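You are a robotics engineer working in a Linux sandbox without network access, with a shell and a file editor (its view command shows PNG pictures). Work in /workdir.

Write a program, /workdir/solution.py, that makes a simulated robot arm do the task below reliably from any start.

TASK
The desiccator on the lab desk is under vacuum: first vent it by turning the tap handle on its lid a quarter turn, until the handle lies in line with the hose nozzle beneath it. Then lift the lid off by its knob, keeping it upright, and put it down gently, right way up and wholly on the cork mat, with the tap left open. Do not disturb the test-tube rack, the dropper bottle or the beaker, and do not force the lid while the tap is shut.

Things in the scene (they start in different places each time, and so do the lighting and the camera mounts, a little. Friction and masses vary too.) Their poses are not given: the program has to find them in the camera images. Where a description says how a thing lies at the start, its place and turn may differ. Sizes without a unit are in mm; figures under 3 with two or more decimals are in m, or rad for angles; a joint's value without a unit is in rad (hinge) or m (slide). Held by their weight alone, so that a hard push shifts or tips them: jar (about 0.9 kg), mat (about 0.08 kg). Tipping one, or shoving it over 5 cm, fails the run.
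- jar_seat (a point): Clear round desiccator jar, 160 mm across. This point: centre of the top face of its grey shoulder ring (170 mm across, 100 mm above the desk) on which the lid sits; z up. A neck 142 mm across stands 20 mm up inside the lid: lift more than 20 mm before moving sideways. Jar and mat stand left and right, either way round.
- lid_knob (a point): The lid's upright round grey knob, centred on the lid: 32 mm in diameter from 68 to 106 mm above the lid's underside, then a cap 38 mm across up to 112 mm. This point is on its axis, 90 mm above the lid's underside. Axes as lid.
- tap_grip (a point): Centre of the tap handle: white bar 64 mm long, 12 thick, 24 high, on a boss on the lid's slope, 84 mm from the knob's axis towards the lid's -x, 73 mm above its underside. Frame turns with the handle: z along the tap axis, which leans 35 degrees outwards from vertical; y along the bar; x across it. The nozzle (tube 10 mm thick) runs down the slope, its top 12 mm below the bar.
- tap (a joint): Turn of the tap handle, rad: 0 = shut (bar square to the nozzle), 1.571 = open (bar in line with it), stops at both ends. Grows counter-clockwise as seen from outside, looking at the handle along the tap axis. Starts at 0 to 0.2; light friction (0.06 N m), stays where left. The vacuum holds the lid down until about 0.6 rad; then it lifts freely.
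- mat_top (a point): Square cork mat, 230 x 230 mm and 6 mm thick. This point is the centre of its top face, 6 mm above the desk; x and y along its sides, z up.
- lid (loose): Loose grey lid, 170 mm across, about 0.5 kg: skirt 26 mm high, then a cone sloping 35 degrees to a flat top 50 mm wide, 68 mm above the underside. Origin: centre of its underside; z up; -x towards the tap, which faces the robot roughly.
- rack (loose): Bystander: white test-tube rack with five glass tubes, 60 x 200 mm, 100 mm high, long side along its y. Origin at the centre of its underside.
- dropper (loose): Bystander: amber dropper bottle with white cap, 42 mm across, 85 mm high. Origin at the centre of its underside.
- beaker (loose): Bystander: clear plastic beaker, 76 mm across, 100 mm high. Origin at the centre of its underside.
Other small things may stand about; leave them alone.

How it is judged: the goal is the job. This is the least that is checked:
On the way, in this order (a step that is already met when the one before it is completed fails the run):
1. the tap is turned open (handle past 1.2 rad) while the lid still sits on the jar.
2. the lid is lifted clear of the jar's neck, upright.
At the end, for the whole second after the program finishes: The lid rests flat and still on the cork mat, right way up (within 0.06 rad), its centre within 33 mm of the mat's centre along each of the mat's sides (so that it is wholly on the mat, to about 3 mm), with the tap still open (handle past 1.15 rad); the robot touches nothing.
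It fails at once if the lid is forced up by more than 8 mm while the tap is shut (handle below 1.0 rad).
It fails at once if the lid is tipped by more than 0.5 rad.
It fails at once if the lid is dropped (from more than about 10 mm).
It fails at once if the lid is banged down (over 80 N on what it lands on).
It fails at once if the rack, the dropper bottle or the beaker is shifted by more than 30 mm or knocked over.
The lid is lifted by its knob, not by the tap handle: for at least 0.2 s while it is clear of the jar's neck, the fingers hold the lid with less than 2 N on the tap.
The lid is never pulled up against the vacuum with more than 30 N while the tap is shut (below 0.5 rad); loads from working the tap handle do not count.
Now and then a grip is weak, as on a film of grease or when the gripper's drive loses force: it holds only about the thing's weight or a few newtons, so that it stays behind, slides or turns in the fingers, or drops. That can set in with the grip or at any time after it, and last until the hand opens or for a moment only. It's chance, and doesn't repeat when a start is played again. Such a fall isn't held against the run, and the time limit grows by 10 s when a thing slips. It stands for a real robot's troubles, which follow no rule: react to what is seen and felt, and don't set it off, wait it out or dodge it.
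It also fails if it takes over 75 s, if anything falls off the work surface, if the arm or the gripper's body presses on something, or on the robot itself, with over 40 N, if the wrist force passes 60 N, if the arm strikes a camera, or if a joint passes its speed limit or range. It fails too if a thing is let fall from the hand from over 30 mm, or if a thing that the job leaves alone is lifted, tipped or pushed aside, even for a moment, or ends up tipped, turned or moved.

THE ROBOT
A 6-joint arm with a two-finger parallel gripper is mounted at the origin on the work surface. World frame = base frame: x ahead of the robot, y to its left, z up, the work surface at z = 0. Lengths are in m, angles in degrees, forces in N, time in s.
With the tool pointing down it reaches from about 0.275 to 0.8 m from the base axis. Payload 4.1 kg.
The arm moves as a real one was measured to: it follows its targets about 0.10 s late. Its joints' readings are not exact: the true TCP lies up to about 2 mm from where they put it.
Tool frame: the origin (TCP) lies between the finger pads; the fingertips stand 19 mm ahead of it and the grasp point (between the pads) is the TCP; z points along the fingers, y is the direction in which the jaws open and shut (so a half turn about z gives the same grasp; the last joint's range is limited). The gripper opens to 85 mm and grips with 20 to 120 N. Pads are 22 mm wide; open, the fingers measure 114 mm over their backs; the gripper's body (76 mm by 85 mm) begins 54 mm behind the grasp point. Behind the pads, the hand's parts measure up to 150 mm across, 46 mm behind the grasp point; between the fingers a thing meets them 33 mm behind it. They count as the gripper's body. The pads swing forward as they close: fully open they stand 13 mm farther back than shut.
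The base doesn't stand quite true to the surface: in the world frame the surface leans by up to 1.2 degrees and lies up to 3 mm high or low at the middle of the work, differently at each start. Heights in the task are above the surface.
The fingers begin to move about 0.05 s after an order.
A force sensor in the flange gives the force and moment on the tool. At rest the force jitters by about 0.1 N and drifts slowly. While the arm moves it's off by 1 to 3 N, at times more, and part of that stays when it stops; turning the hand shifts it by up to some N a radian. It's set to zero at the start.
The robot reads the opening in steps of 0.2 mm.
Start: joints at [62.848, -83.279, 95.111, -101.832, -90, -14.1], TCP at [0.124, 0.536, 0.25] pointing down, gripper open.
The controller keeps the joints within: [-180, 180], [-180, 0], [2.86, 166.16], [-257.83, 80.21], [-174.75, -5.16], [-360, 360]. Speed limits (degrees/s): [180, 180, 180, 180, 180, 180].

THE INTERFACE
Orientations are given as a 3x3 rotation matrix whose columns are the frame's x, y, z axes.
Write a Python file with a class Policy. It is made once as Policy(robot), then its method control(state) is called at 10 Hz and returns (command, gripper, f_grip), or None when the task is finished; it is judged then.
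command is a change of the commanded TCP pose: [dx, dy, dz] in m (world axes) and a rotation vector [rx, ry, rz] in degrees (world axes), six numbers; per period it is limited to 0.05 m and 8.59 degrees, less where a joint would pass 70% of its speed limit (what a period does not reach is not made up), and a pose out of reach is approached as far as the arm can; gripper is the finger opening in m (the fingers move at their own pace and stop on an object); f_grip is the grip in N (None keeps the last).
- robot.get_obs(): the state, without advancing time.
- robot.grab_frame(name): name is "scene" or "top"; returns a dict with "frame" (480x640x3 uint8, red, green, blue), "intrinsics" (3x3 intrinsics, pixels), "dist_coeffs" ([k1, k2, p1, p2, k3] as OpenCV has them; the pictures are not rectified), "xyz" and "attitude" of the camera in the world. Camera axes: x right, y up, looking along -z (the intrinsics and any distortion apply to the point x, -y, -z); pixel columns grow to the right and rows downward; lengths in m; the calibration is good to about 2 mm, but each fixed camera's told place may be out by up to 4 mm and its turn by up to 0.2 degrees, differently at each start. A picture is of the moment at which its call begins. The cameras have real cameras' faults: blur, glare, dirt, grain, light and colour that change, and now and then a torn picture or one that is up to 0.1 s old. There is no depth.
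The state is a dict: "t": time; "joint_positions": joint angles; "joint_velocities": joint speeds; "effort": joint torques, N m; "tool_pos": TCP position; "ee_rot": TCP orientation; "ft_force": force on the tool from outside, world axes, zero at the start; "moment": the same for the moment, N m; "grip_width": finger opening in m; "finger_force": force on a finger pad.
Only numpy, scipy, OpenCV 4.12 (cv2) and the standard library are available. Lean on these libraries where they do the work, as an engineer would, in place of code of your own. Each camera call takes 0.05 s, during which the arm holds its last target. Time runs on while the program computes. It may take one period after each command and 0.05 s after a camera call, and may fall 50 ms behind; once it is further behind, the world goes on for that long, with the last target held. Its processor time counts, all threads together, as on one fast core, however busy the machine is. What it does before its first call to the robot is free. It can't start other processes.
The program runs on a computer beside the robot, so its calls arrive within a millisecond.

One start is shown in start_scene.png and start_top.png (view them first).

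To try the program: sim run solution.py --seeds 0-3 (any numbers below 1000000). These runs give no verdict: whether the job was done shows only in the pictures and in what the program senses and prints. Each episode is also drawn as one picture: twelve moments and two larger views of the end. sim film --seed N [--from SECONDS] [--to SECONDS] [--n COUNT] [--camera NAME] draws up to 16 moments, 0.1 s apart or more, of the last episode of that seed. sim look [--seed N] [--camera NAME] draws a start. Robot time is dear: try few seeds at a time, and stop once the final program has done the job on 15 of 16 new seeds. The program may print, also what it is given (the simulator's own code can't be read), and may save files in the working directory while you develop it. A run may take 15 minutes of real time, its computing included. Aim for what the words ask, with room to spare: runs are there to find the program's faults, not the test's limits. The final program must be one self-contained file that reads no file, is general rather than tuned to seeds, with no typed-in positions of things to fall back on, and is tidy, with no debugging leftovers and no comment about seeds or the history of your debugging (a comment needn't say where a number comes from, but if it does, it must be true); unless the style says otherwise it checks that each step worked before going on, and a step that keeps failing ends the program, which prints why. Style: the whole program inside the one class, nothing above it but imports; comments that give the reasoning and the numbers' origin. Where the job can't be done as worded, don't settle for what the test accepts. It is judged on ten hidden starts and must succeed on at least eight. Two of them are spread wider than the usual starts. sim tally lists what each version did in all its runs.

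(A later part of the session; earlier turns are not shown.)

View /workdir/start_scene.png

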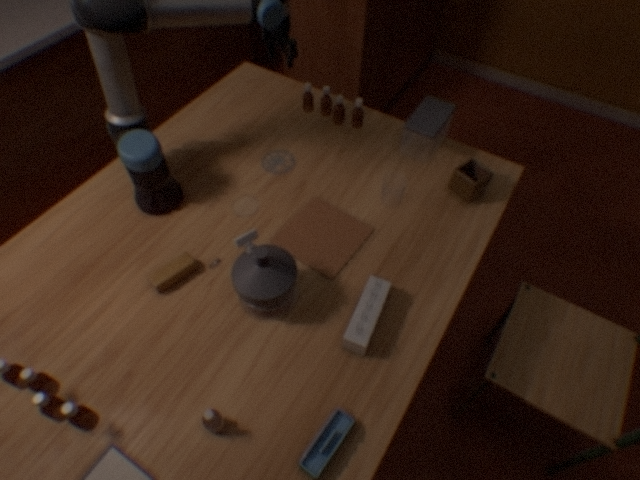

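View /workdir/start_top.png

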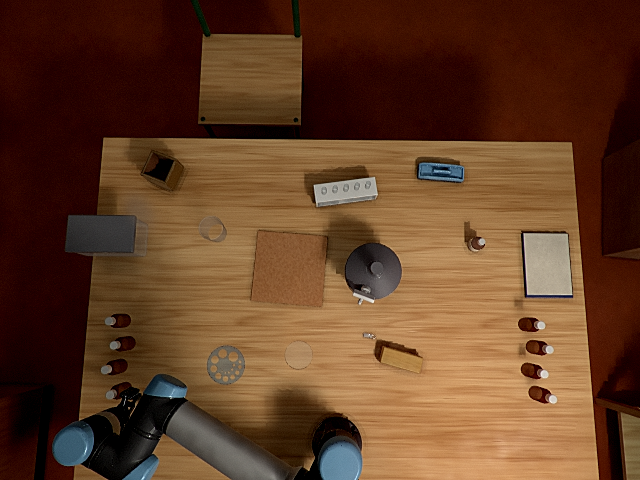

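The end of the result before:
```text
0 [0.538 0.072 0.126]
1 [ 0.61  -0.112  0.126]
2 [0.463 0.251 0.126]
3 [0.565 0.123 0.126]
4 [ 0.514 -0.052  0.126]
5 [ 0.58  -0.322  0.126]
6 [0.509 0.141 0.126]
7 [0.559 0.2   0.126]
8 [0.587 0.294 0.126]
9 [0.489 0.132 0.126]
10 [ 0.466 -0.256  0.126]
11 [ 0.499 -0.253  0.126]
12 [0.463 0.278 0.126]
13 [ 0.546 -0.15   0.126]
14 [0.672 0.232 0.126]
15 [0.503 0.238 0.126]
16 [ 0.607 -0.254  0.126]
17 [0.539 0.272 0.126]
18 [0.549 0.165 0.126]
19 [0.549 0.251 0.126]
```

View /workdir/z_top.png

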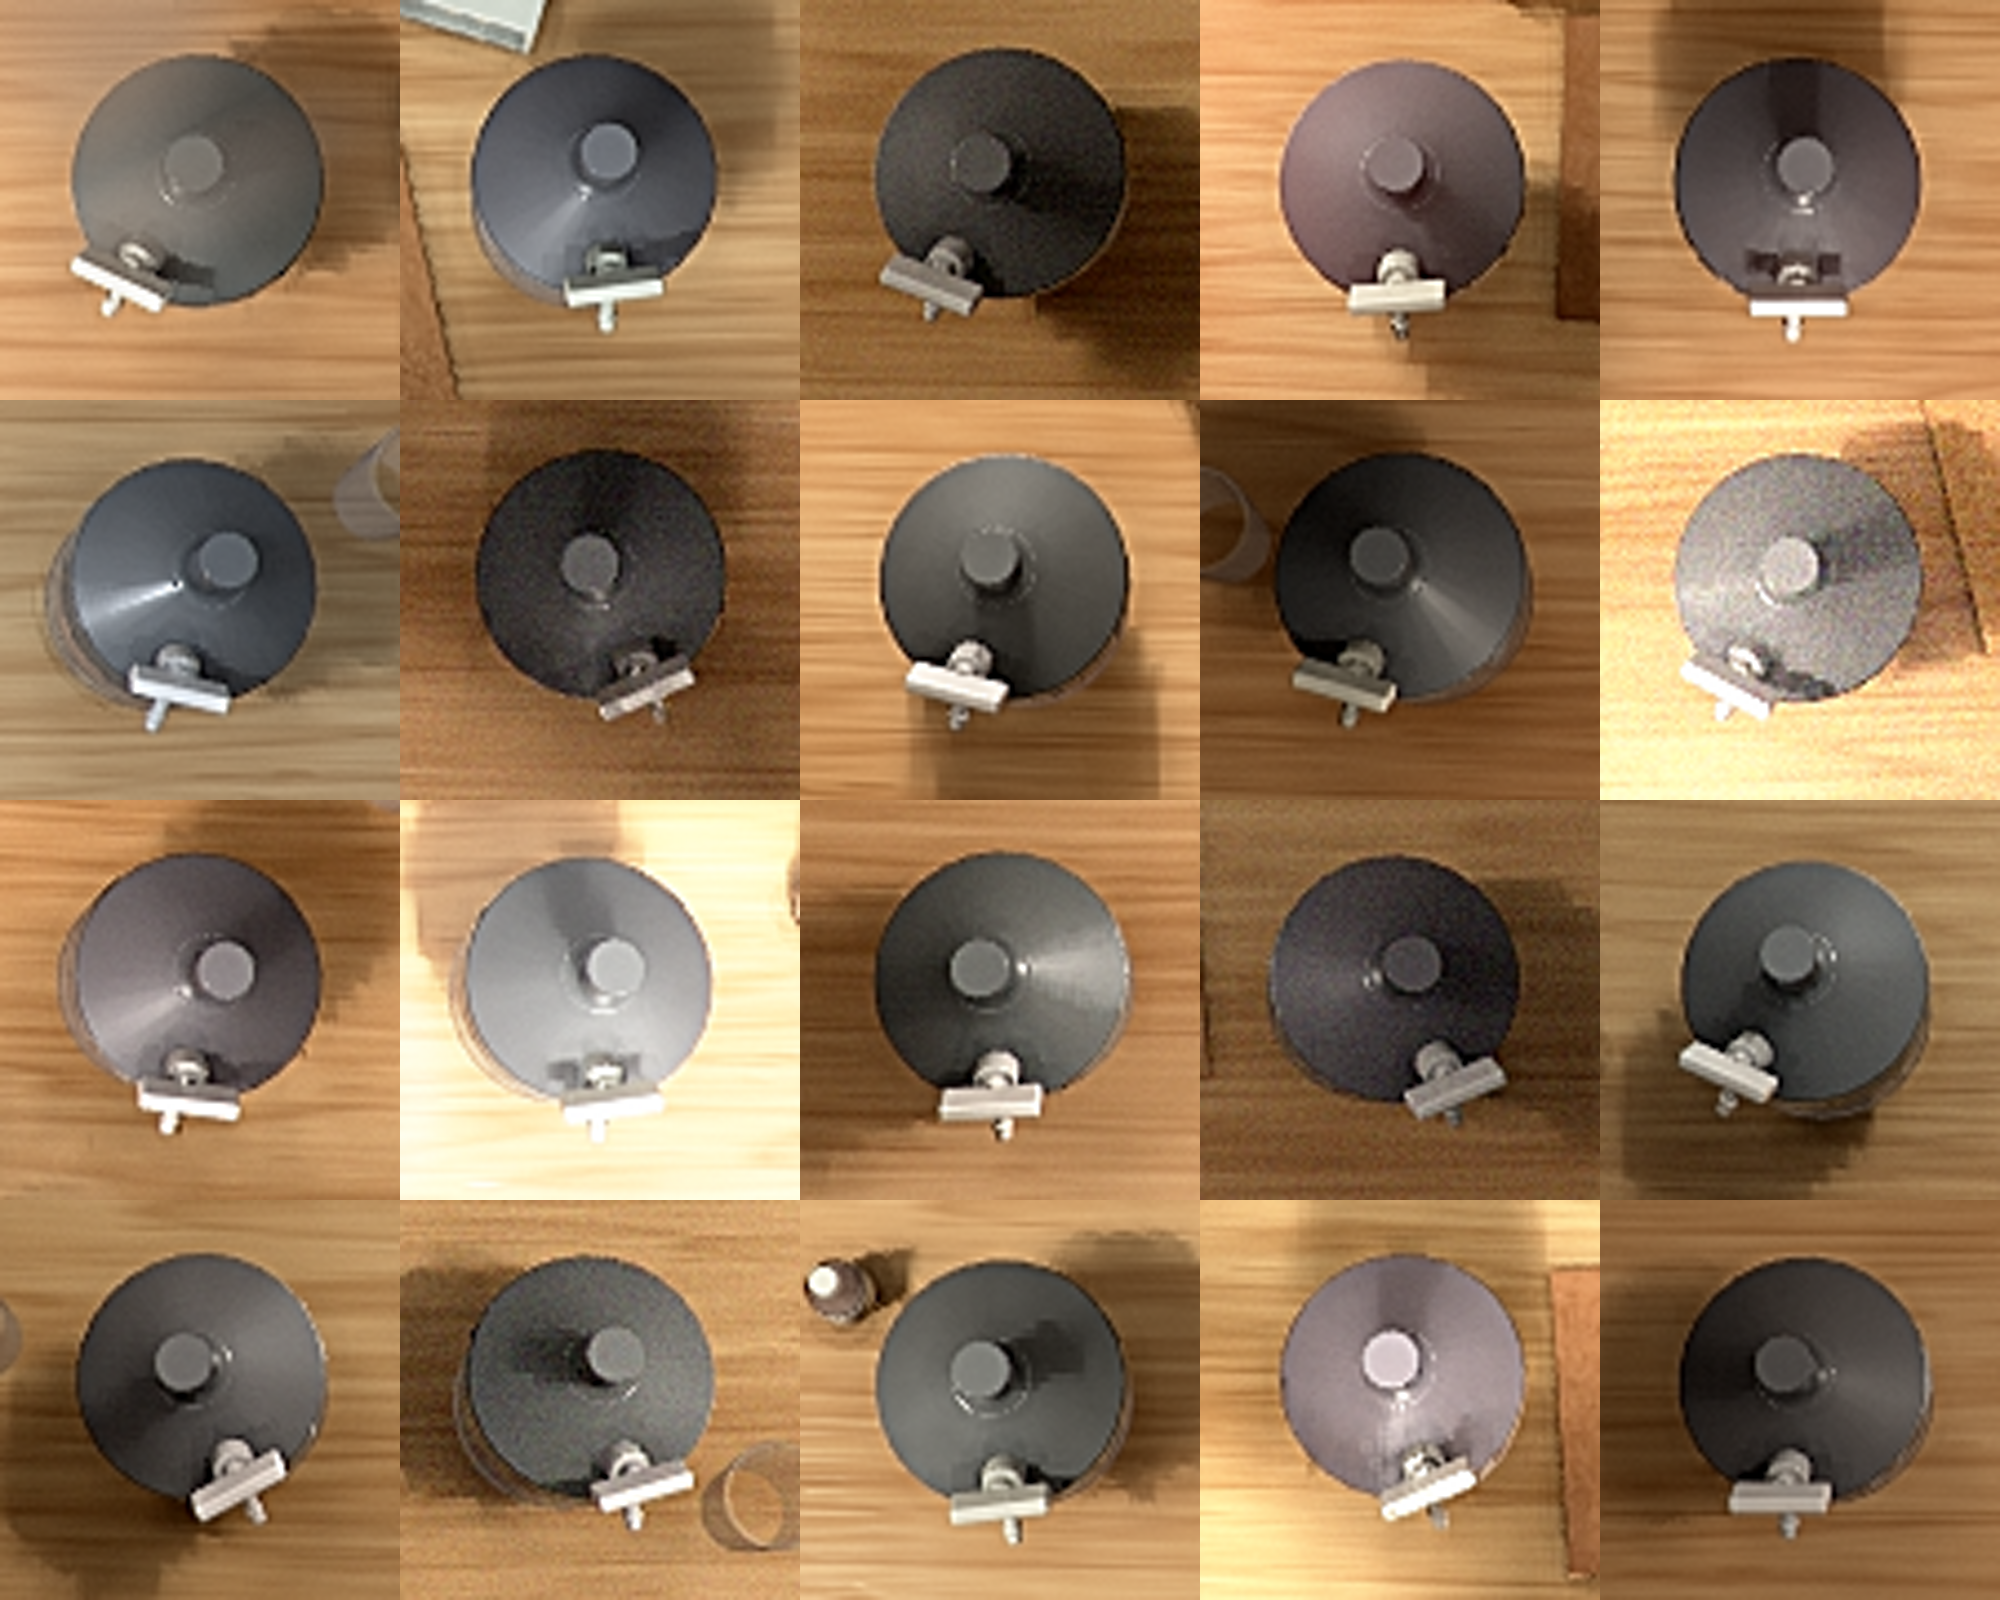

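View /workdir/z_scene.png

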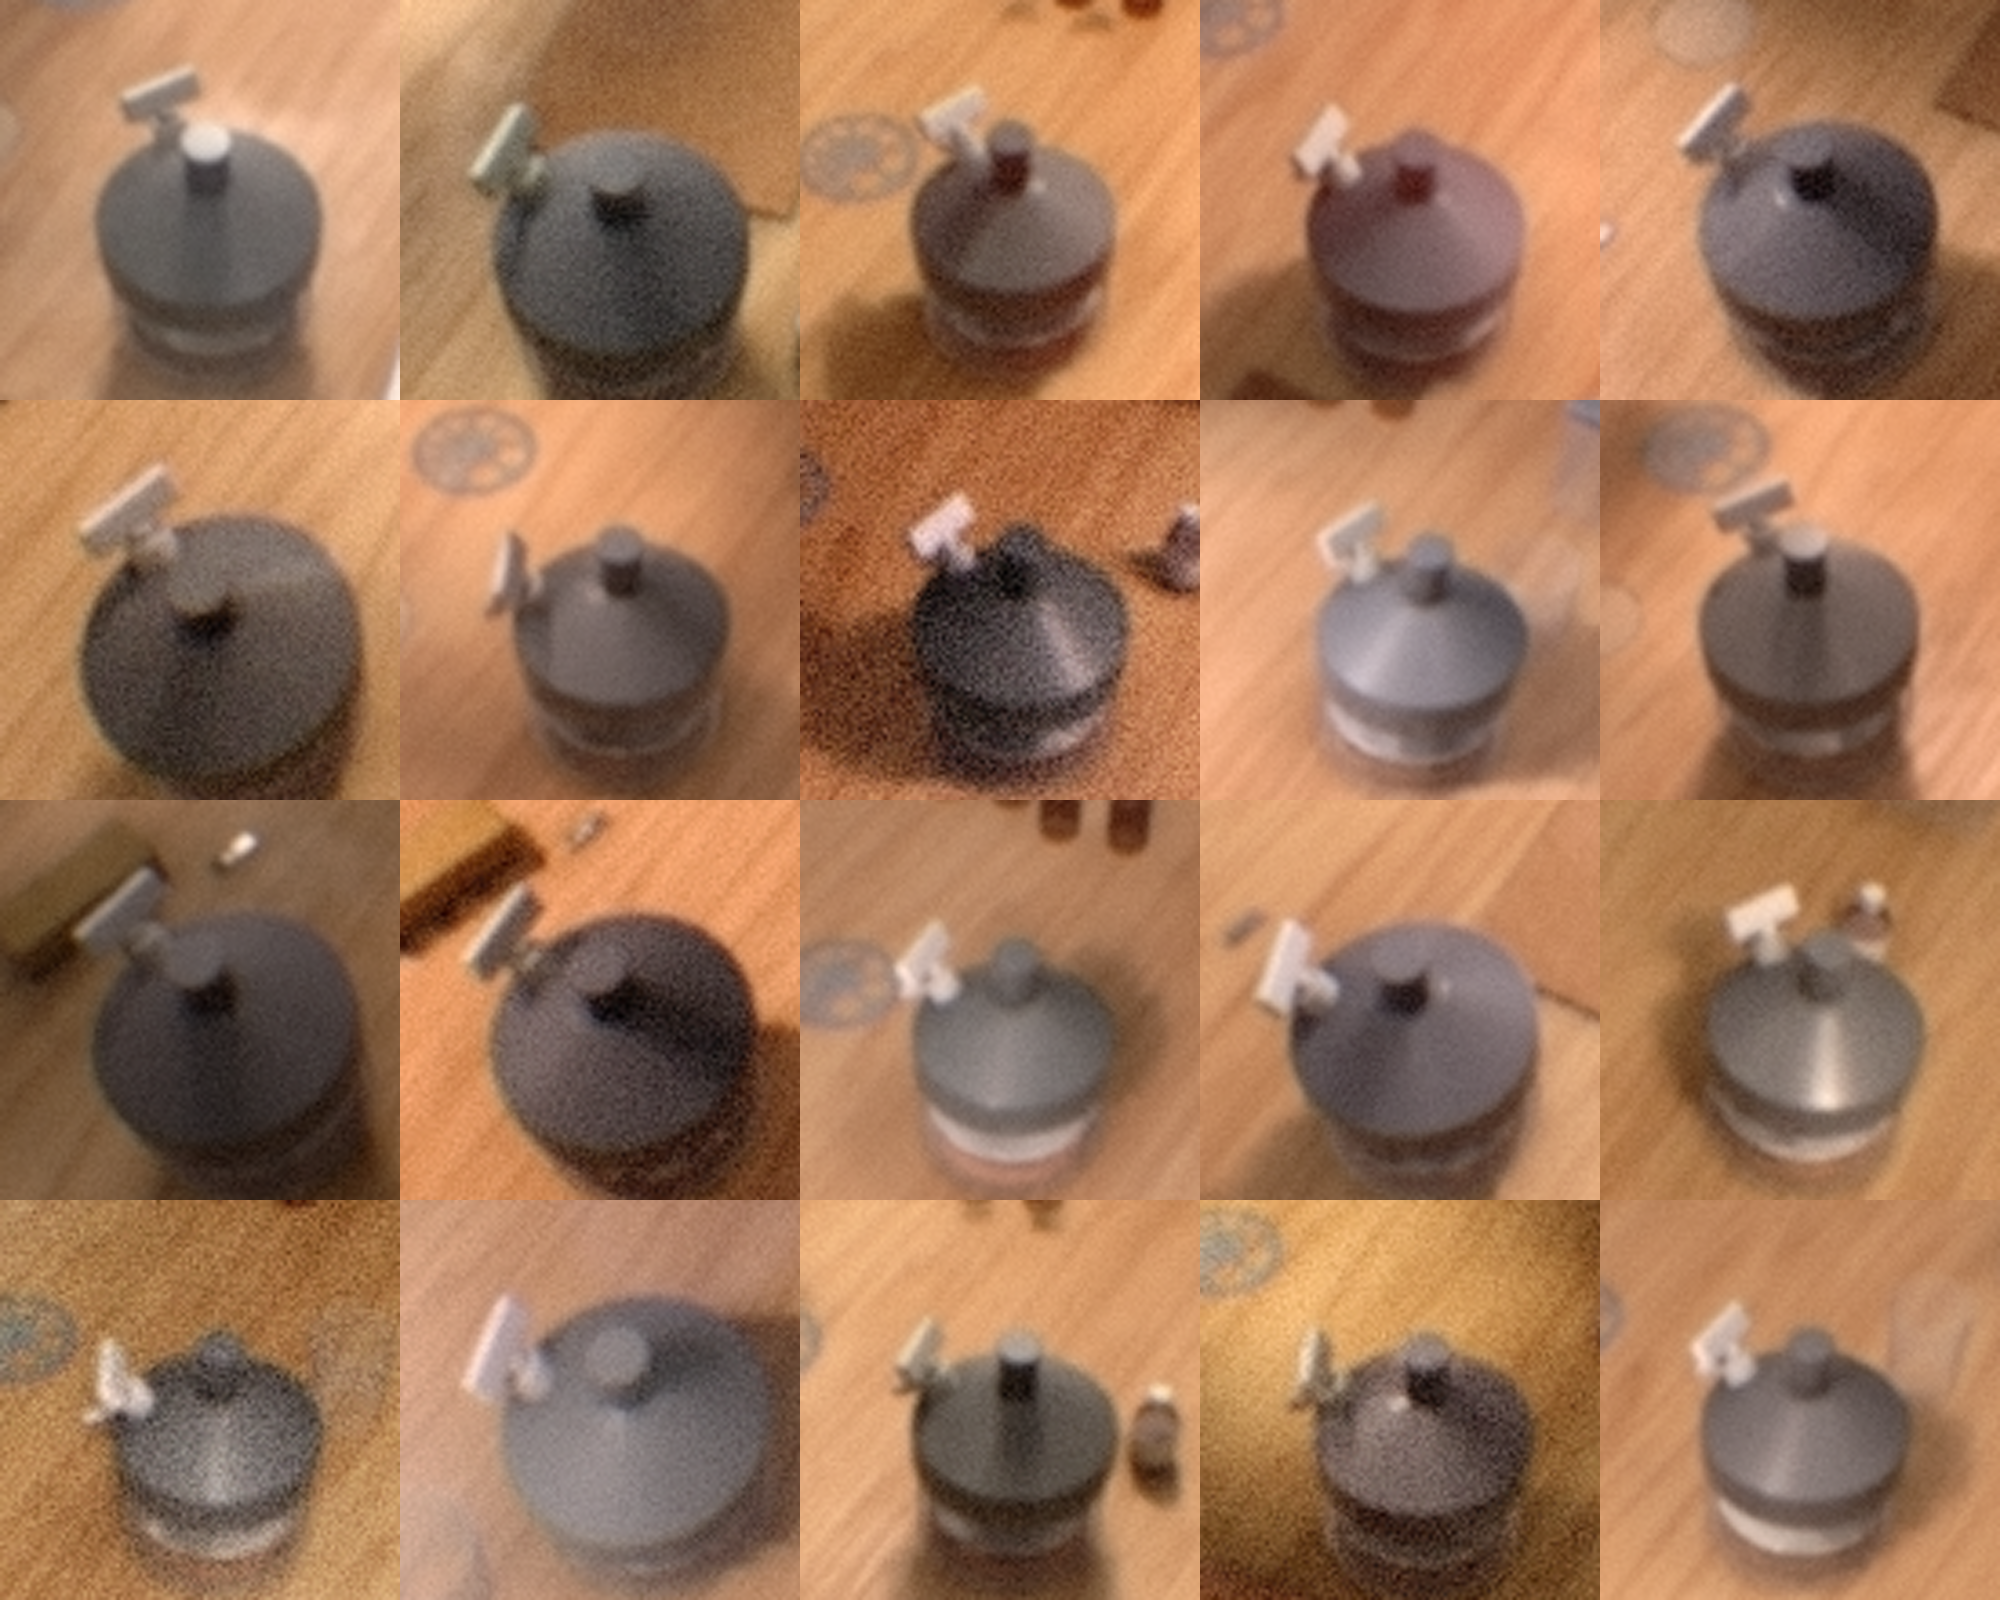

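```bash
cd /workdir; cat > vis.py <<'E'
import cv2
import numpy as np
from scipy.ndimage import map_coordinates
from scipy.optimize import minimize
from scipy.spatial.transform import Rotation


class Policy:
    SEAT_Z = 0.100
    LID_R = 0.085
    SKIRT_H = 0.026
    CAP_R = 0.019
    CAP_TOP = 0.112
    TAP_AT = np.array([-0.084, 0.0, 0.073])
    TAP_LEAN = np.radians(35)
    BAR_HALF = np.array([0.006, 0.032, 0.012])
    MAT_HALF = 0.115
    MAT_Z = 0.006
    UP = np.array([0.0, 0.0, 1.0])
    CELL = 0.003
    MAP_X = np.arange(0.15, 0.95, CELL)
    MAP_Y = np.arange(-0.65, 0.65, CELL)

    def __init__(self, robot):
        self.robot = robot

    #VISION
    def _view(self, name, count):
        """One camera's calibration and colour gradients, from several pictures."""
        shots = [self.robot.grab_frame(name) for _ in range(count)]
        stack = np.array([s["frame"] for s in shots])
        # Leaving out each pixel's extremes drops a torn picture; the mean calms the grain.
        image = (stack.sum(0, dtype=np.float32) - stack.max(0) - stack.min(0)) / (count - 2)
        # In logarithms an edge is as strong in shadow as in light. Hue counts double
        # against brightness, since shadows and wood grain change mostly the latter.
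        image = cv2.GaussianBlur(image, (0, 0), 0.7 if name == "top" else 1.0)
        image = np.log(image + 0.3 * image.mean())
        image = cv2.transform(image, 2 * np.eye(3) - 1 / 3)
        view = {k: np.array(v, float) for k, v in shots[0].items() if k != "frame"}
        view["image"] = image
        view["grad"] = [cv2.Sobel(image, cv2.CV_32F, *d, scale=1 / 8) for d in ((1, 0), (0, 1))]
        return view

    @staticmethod
    def _project(view, points):
        """Pixels of world points (cv2.projectPoints is too slow for whole maps)."""
        p = (points - view["xyz"]) @ view["attitude"]
        x, y = -p[..., 0] / p[..., 2], p[..., 1] / p[..., 2]
        k1, k2, p1, p2, k3 = view["dist_coeffs"]
        r2 = x * x + y * y
        gain = 1 + r2 * (k1 + r2 * (k2 + r2 * k3)) + 2 * (p1 * y + p2 * x)
        k = view["intrinsics"]
        return np.stack([k[0, 0] * (x * gain + p2 * r2) + k[0, 2],
                         k[1, 1] * (y * gain + p1 * r2) + k[1, 2]], -1)

    def _edge_map(self, view, z):
        """Edge directions (cos and sin of twice the angle) on the level plane at height z."""
        grid = np.stack(np.broadcast_arrays(self.MAP_X[:, None], self.MAP_Y, z), -1)
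        flat = cv2.remap(view["image"], self._project(view, grid).astype(np.float32), None,
                         cv2.INTER_LINEAR, borderMode=cv2.BORDER_REPLICATE)
        gx, gy = (cv2.Sobel(flat, cv2.CV_32F, *d) for d in ((0, 1), (1, 0)))
        xx, yy, xy = (np.einsum("ijk,ijk->ij", a, b) for a, b in ((gx, gx), (gy, gy), (gx, gy)))
        # All edges well above the desk's own texture count alike, whatever the exposure.
        norm = xx + yy + 2 * np.median(xx + yy) + 1e-3
        return (xx - yy) / norm, 2 * xy / norm

    def _match(self, edges, points, normals):
        """Map of how well an outline (points, normal angles) fits: 1 perfect, 0 chance."""
        half = int(np.abs(points).max() / self.CELL) + 2
        cells = tuple(np.round(points / self.CELL).astype(int).T + half)
        score = 0
        for plane, weights in zip(edges, (np.cos(2 * normals), np.sin(2 * normals))):
            kernel = np.zeros((2 * half + 1,) * 2, np.float32)
            np.add.at(kernel, cells, weights / len(points))
            score = score + cv2.filter2D(plane, -1, kernel, borderType=cv2.BORDER_CONSTANT)
        return score

    def _best_match(self, edges, points, normals):
        """Score and place of an outline in the top view, seconded by the scene view."""
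        top, scene = (self._match(e, points, normals) for e in edges)
        # Calibration and height errors part the two views by up to 5 cells.
        score = (2 * top + cv2.dilate(scene, np.ones((11, 11), np.uint8))) / 3
        i, j = np.unravel_index(score.argmax(), score.shape)
        return float(score[i, j]), self.MAP_X[i], self.MAP_Y[j]

    def _edge_score(self, view, points, tangents):
        """Mean contrast across model edges; points are (..., n, 3), one score per model."""
        pixels = self._project(view, points)
        along = self._project(view, points + 1e-3 * tangents) - pixels
        along /= np.linalg.norm(along, axis=-1, keepdims=True) + 1e-9
        where = pixels.reshape(-1, points.shape[-2], 2).astype(np.float32)
        gu, gv = (cv2.remap(g, where, None, cv2.INTER_CUBIC).reshape(points.shape)
                  for g in view["grad"])
        across = np.linalg.norm(gu * along[..., 1:] - gv * along[..., :1], axis=-1)
        astray = np.linalg.norm(gu * along[..., :1] + gv * along[..., 1:], axis=-1)
        # The root keeps one bright edge from outvoting the rest.
        return np.sqrt(np.maximum(across - astray, 0) + 0.005).mean(-1)

    @staticmethod
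    def _ring(count):
        """Angles, unit points and tangents of a level circle."""
        a = np.linspace(0, 2 * np.pi, count, endpoint=False)
        return a, np.c_[np.cos(a), np.sin(a), 0 * a], np.c_[-np.sin(a), np.cos(a), 0 * a]

    @staticmethod
    def _turn(axis, angle):
        return Rotation.from_euler(axis, angle).as_matrix()

    def _find_mat(self, views):
        """Score, centre and turn of the mat."""
        edges = [self._edge_map(v, self.MAT_Z) for v in views]
        run = np.tile(np.linspace(-0.95, 0.95, 70), 4)
        fits = []
        for yaw in np.radians(np.arange(-45, 45, 2.5)):
            a = yaw + np.repeat(np.arange(4), 70) * np.pi / 2
            outline = np.c_[np.cos(a) - run * np.sin(a), np.sin(a) + run * np.cos(a)]
            fits.append(self._best_match(edges, self.MAT_HALF * outline, a) + (yaw,))
        score, x, y, yaw = max(fits)
        return score, np.array([x, y, self.MAT_Z]), yaw

    def _fit_lid(self, view, guess):
        """The lid's origin as this camera sees it, at the guess's height."""
        _, ring, tangents = self._ring(72)
        near = ring @ (view["xyz"] - guess) > self.LID_R
        model = np.vstack([self.LID_R * ring + self.SKIRT_H * self.UP,
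                           self.CAP_R * ring[::2] + self.CAP_TOP * self.UP])
        tangents = np.vstack([tangents, tangents[::2]])
        for reach, count in ((0.021, 22), (0.002, 17)):
            steps = np.linspace(-reach, reach, count)
            tries = guess + np.stack(np.meshgrid(steps, steps, [0]), -1).reshape(-1, 3)
            guess = tries[self._edge_score(view, tries[:, None] + model, tangents).argmax()]
        return guess

    def _find_lid(self, views, heights):
        a, ring, _ = self._ring(180)
        score, *guess = max(
            self._best_match([self._edge_map(v, z + self.SKIRT_H) for v in views],
                             self.LID_R * ring[:, :2], a) + (z,) for z in heights)
        return score, [self._fit_lid(v, np.array(guess)) for v in views]

    def _tap_frame(self, lid, yaw, angle):
        """Centre and axes of the tap handle for a lid turned by yaw."""
        turn = self._turn("z", yaw)
        return lid + turn @ self.TAP_AT, turn @ self._turn("YZ", [-self.TAP_LEAN, angle])

    def _bar_edges(self, view, lid, yaw, angle):
        """Points and tangents on those edges of the handle that the camera can see."""
        centre, axes = self._tap_frame(lid, yaw, angle)
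        eye = (view["xyz"] - centre) @ axes
        points, tangents = [], []
        for k, count in enumerate((4, 10, 6)):
            i, j = (k + 1) % 3, (k + 2) % 3
            for si, sj in ((1, 1), (1, -1), (-1, 1), (-1, -1)):
                if (si * eye[i] > 0) != (sj * eye[j] > 0):
                    edge = np.empty((count, 3))
                    edge[:, i], edge[:, j], edge[:, k] = si, sj, np.linspace(-0.8, 0.8, count)
                    points.append(edge)
                    tangents += [axes[:, k]] * count
        return centre + (np.vstack(points) * self.BAR_HALF) @ axes.T, np.array(tangents)

    def _find_tap(self, views, lids, yaws, angles):
        def cost(p):
            return -sum(self._edge_score(v, *self._bar_edges(v, lid, *p))
                        for v, lid in zip(views, lids))
        start = np.array(min(((y, a) for y in yaws for a in angles), key=cost))
        fit = minimize(cost, start, method="Nelder-Mead", options={
            "initial_simplex": start + [[0, 0], [0.02, 0], [0, 0.06]], "xatol": 2e-3, "fatol": 1e-3})
        return -fit.fun, *fit.x
E
cat > tv.py <<'E'
import pickle,cv2,numpy as np,time,sys
from vis import Policy
cv2.setNumThreads(1)
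class R:
    def __init__(s,k): s.d=pickle.load(open(f'data/s{k}.pkl','rb')); s.i=0
    def grab_frame(s,n): s.i+=1; return s.d[n][s.i%5]
T=[[],[]]
for k in range(20):
    r=R(k);p=Policy(r);t=time.time()
    V=[p._view('top',5),p._view('scene',5)];t1=time.time()
    m=p._find_mat(V);t2=time.time()
    s,L=p._find_lid(V,[.1]);t3=time.time()
    Y=np.arange(-1.3,1.3,.04)
    tp=p._find_tap(V,L,Y,[.1]);t4=time.time()
    a=p._find_tap(V[:1],L[:1],Y,[.1]);b=p._find_tap(V[1:],L[1:],Y,[.1])
    print(k,'mat %.2f'%m[0],m[1][:2].round(3),'lid %.2f'%s,L[0][:2].round(3),((L[1]-L[0])[:2]*1e3).round(1),np.round(tp,3),np.round(a,3),np.round(b,3),np.diff([t,t1,t2,t3,t4]).round(2))
    for v,l,n,TT in zip(V,L,('top','scene'),T):
        im=np.mean([f['frame'] for f in r.d[n]],0).astype(np.float32)
        c=np.round(p._project(v,l+[-.015,0,.05]))+.5;w=80 if n=='top' else 100
        q=cv2.getRectSubPix(im,(w,w),tuple(c));q=np.clip(cv2.resize(q*255/q.max(),(400,400),interpolation=cv2.INTER_CUBIC),0,255).astype(np.uint8)
        ring=p._ring(40)[1]
        for P in np.vstack([p._bar_edges(v,l,*tp[1:])[0],l+ring*.085+[0,0,.026],l+ring[::2]*.019+[0,0,.112]]):
            u=(p._project(v,P)-c)*400/w+199.5; cv2.circle(q,tuple(np.round(u).astype(int).tolist()),1,(0,255,0),-1)
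        TT.append(q)
for n,L in zip(('top','scene'),T):
    cv2.imwrite(f'z_{n}.png',np.vstack([np.hstack(L[i*5:i*5+5]) for i in range(4)])[...,::-1])
E
python3 tv.py
```

View /workdir/z_top.png

```text
0 mat 0.69 [ 0.519 -0.194] lid 0.84 [0.538 0.071] [-9.  3.] [ 0.577 -0.602  0.146] [ 0.36  -0.602  0.158] [ 0.224 -0.609 -0.09 ] [0.03 0.73 0.07 0.03]
1 mat 0.62 [0.54  0.112] lid 0.86 [ 0.614 -0.113] [ 4.2 -7. ] [0.595 0.053 0.017] [0.329 0.05  0.013] [0.271 0.059 0.055] [0.03 0.69 0.06 0.03]
2 mat 0.65 [ 0.609 -0.134] lid 0.81 [0.465 0.253] [-6.3  0.8] [ 0.748 -0.422  0.119] [ 0.541 -0.424  0.111] [ 0.248 -0.475  0.472] [0.02 0.71 0.07 0.03]
3 mat 0.74 [ 0.594 -0.104] lid 0.82 [0.564 0.123] [ 1.8 -0.3] [0.817 0.022 0.064] [0.555 0.02  0.084] [ 0.306 -0.02   0.275] [0.01 0.74 0.07 0.03]
4 mat 0.76 [0.585 0.271] lid 0.89 [ 0.514 -0.052] [-3.5  3.5] [ 0.588 -0.028  0.037] [ 0.335 -0.033  0.157] [ 0.253 -0.064  0.161] [0.01 0.72 0.07 0.03]
5 mat 0.76 [0.555 0.124] lid 0.82 [ 0.579 -0.324] [ 5.8 -6.5] [ 0.697 -0.309  0.05 ] [ 0.455 -0.307  0.057] [ 0.242 -0.311  0.067] [0.01 0.67 0.06 0.03]
6 mat 0.74 [ 0.528 -0.134] lid 0.86 [0.511 0.143] [0.  4.5] [0.688 0.412 0.066] [0.486 0.414 0.045] [0.234 0.366 0.231] [0.01 0.76 0.07 0.04]
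7 mat 0.68 [ 0.414 -0.266] lid 0.79 [0.561 0.198] [0.3 6.3] [ 1.037 -0.282  0.143] [ 0.585 -0.275  0.091] [ 0.464 -0.293  0.224] [0.02 0.76 0.07 0.04]
8 mat 0.75 [ 0.681 -0.095] lid 0.82 [0.591 0.295] [ 6.  -5.7] [ 0.754 -0.303  0.091] [ 0.545 -0.304  0.085] [ 0.215 -0.296  0.202] [0.01 0.72 0.06 0.03]
9 mat 0.59 [ 0.576 -0.089] lid 0.80 [0.489 0.132] [-8.   2.3] [ 0.496 -0.516 -0.019] [ 0.268 -0.515  0.004] [ 0.232 -0.516 -0.095] [0.02 0.71 0.07 0.03]
10 mat 0.64 [0.522 0.13 ] lid 0.85 [ 0.466 -0.259] [2.5 2.7] [ 0.778 -0.193  0.151] [ 0.418 -0.186  0.147] [ 0.365 -0.201  0.201] [0.02 0.71 0.07 0.04]
11 mat 0.87 [0.609 0.157] lid 0.88 [ 0.498 -0.252] [ 2.2 -4.5] [0.553 0.02  0.099] [0.221 0.025 0.108] [ 0.349 -0.018  0.271] [0.02 0.75 0.07 0.03]
12 mat 0.74 [ 0.591 -0.254] lid 0.77 [0.462 0.279] [  5.7 -10.2] [0.833 0.048 0.024] [0.569 0.044 0.015] [0.266 0.053 0.08 ] [0.01 0.72 0.07 0.03]
13 mat 0.59 [0.597 0.094] lid 0.81 [ 0.547 -0.15 ] [-3.5 -1.8] [0.926 0.385 0.021] [0.642 0.385 0.021] [0.309 0.321 0.236] [0.01 0.73 0.07 0.03]
14 mat 0.66 [ 0.642 -0.062] lid 0.82 [0.674 0.23 ] [ 2.8 -0.3] [ 1.062 -0.529  0.16 ] [ 0.675 -0.53   0.146] [ 0.395 -0.524  0.227] [0.01 0.75 0.07 0.04]
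15 mat 0.69 [ 0.45  -0.203] lid 0.77 [0.505 0.238] [ 4.5 -3. ] [1.007 0.405 0.125] [0.689 0.404 0.114] [0.322 0.378 0.171] [0.02 0.75 0.07 0.03]
16 mat 0.62 [0.645 0.259] lid 0.84 [ 0.609 -0.254] [2.3 8. ] [ 0.703  0.247 -0.007] [ 0.48   0.253 -0.065] [0.245 0.214 0.023] [0.01 0.76 0.06 0.03]
17 mat 0.68 [ 0.468 -0.146] lid 0.82 [0.536 0.272] [ 6.  -4.5] [0.604 0.111 0.036] [0.408 0.111 0.037] [ 0.203  0.148 -0.065] [0.02 0.75 0.07 0.04]
18 mat 0.62 [ 0.546 -0.059] lid 0.81 [0.551 0.164] [ 5.3 -0.5] [0.67  0.277 0.221] [0.439 0.277 0.198] [0.258 0.256 0.39 ] [0.01 0.71 0.07 0.03]
19 mat 0.71 [ 0.6   -0.098] lid 0.80 [0.548 0.249] [-5. -1.] [ 0.875 -0.079  0.084] [ 0.601 -0.08   0.086] [ 0.283 -0.045  0.106] [0.01 0.71 0.07 0.03]
```

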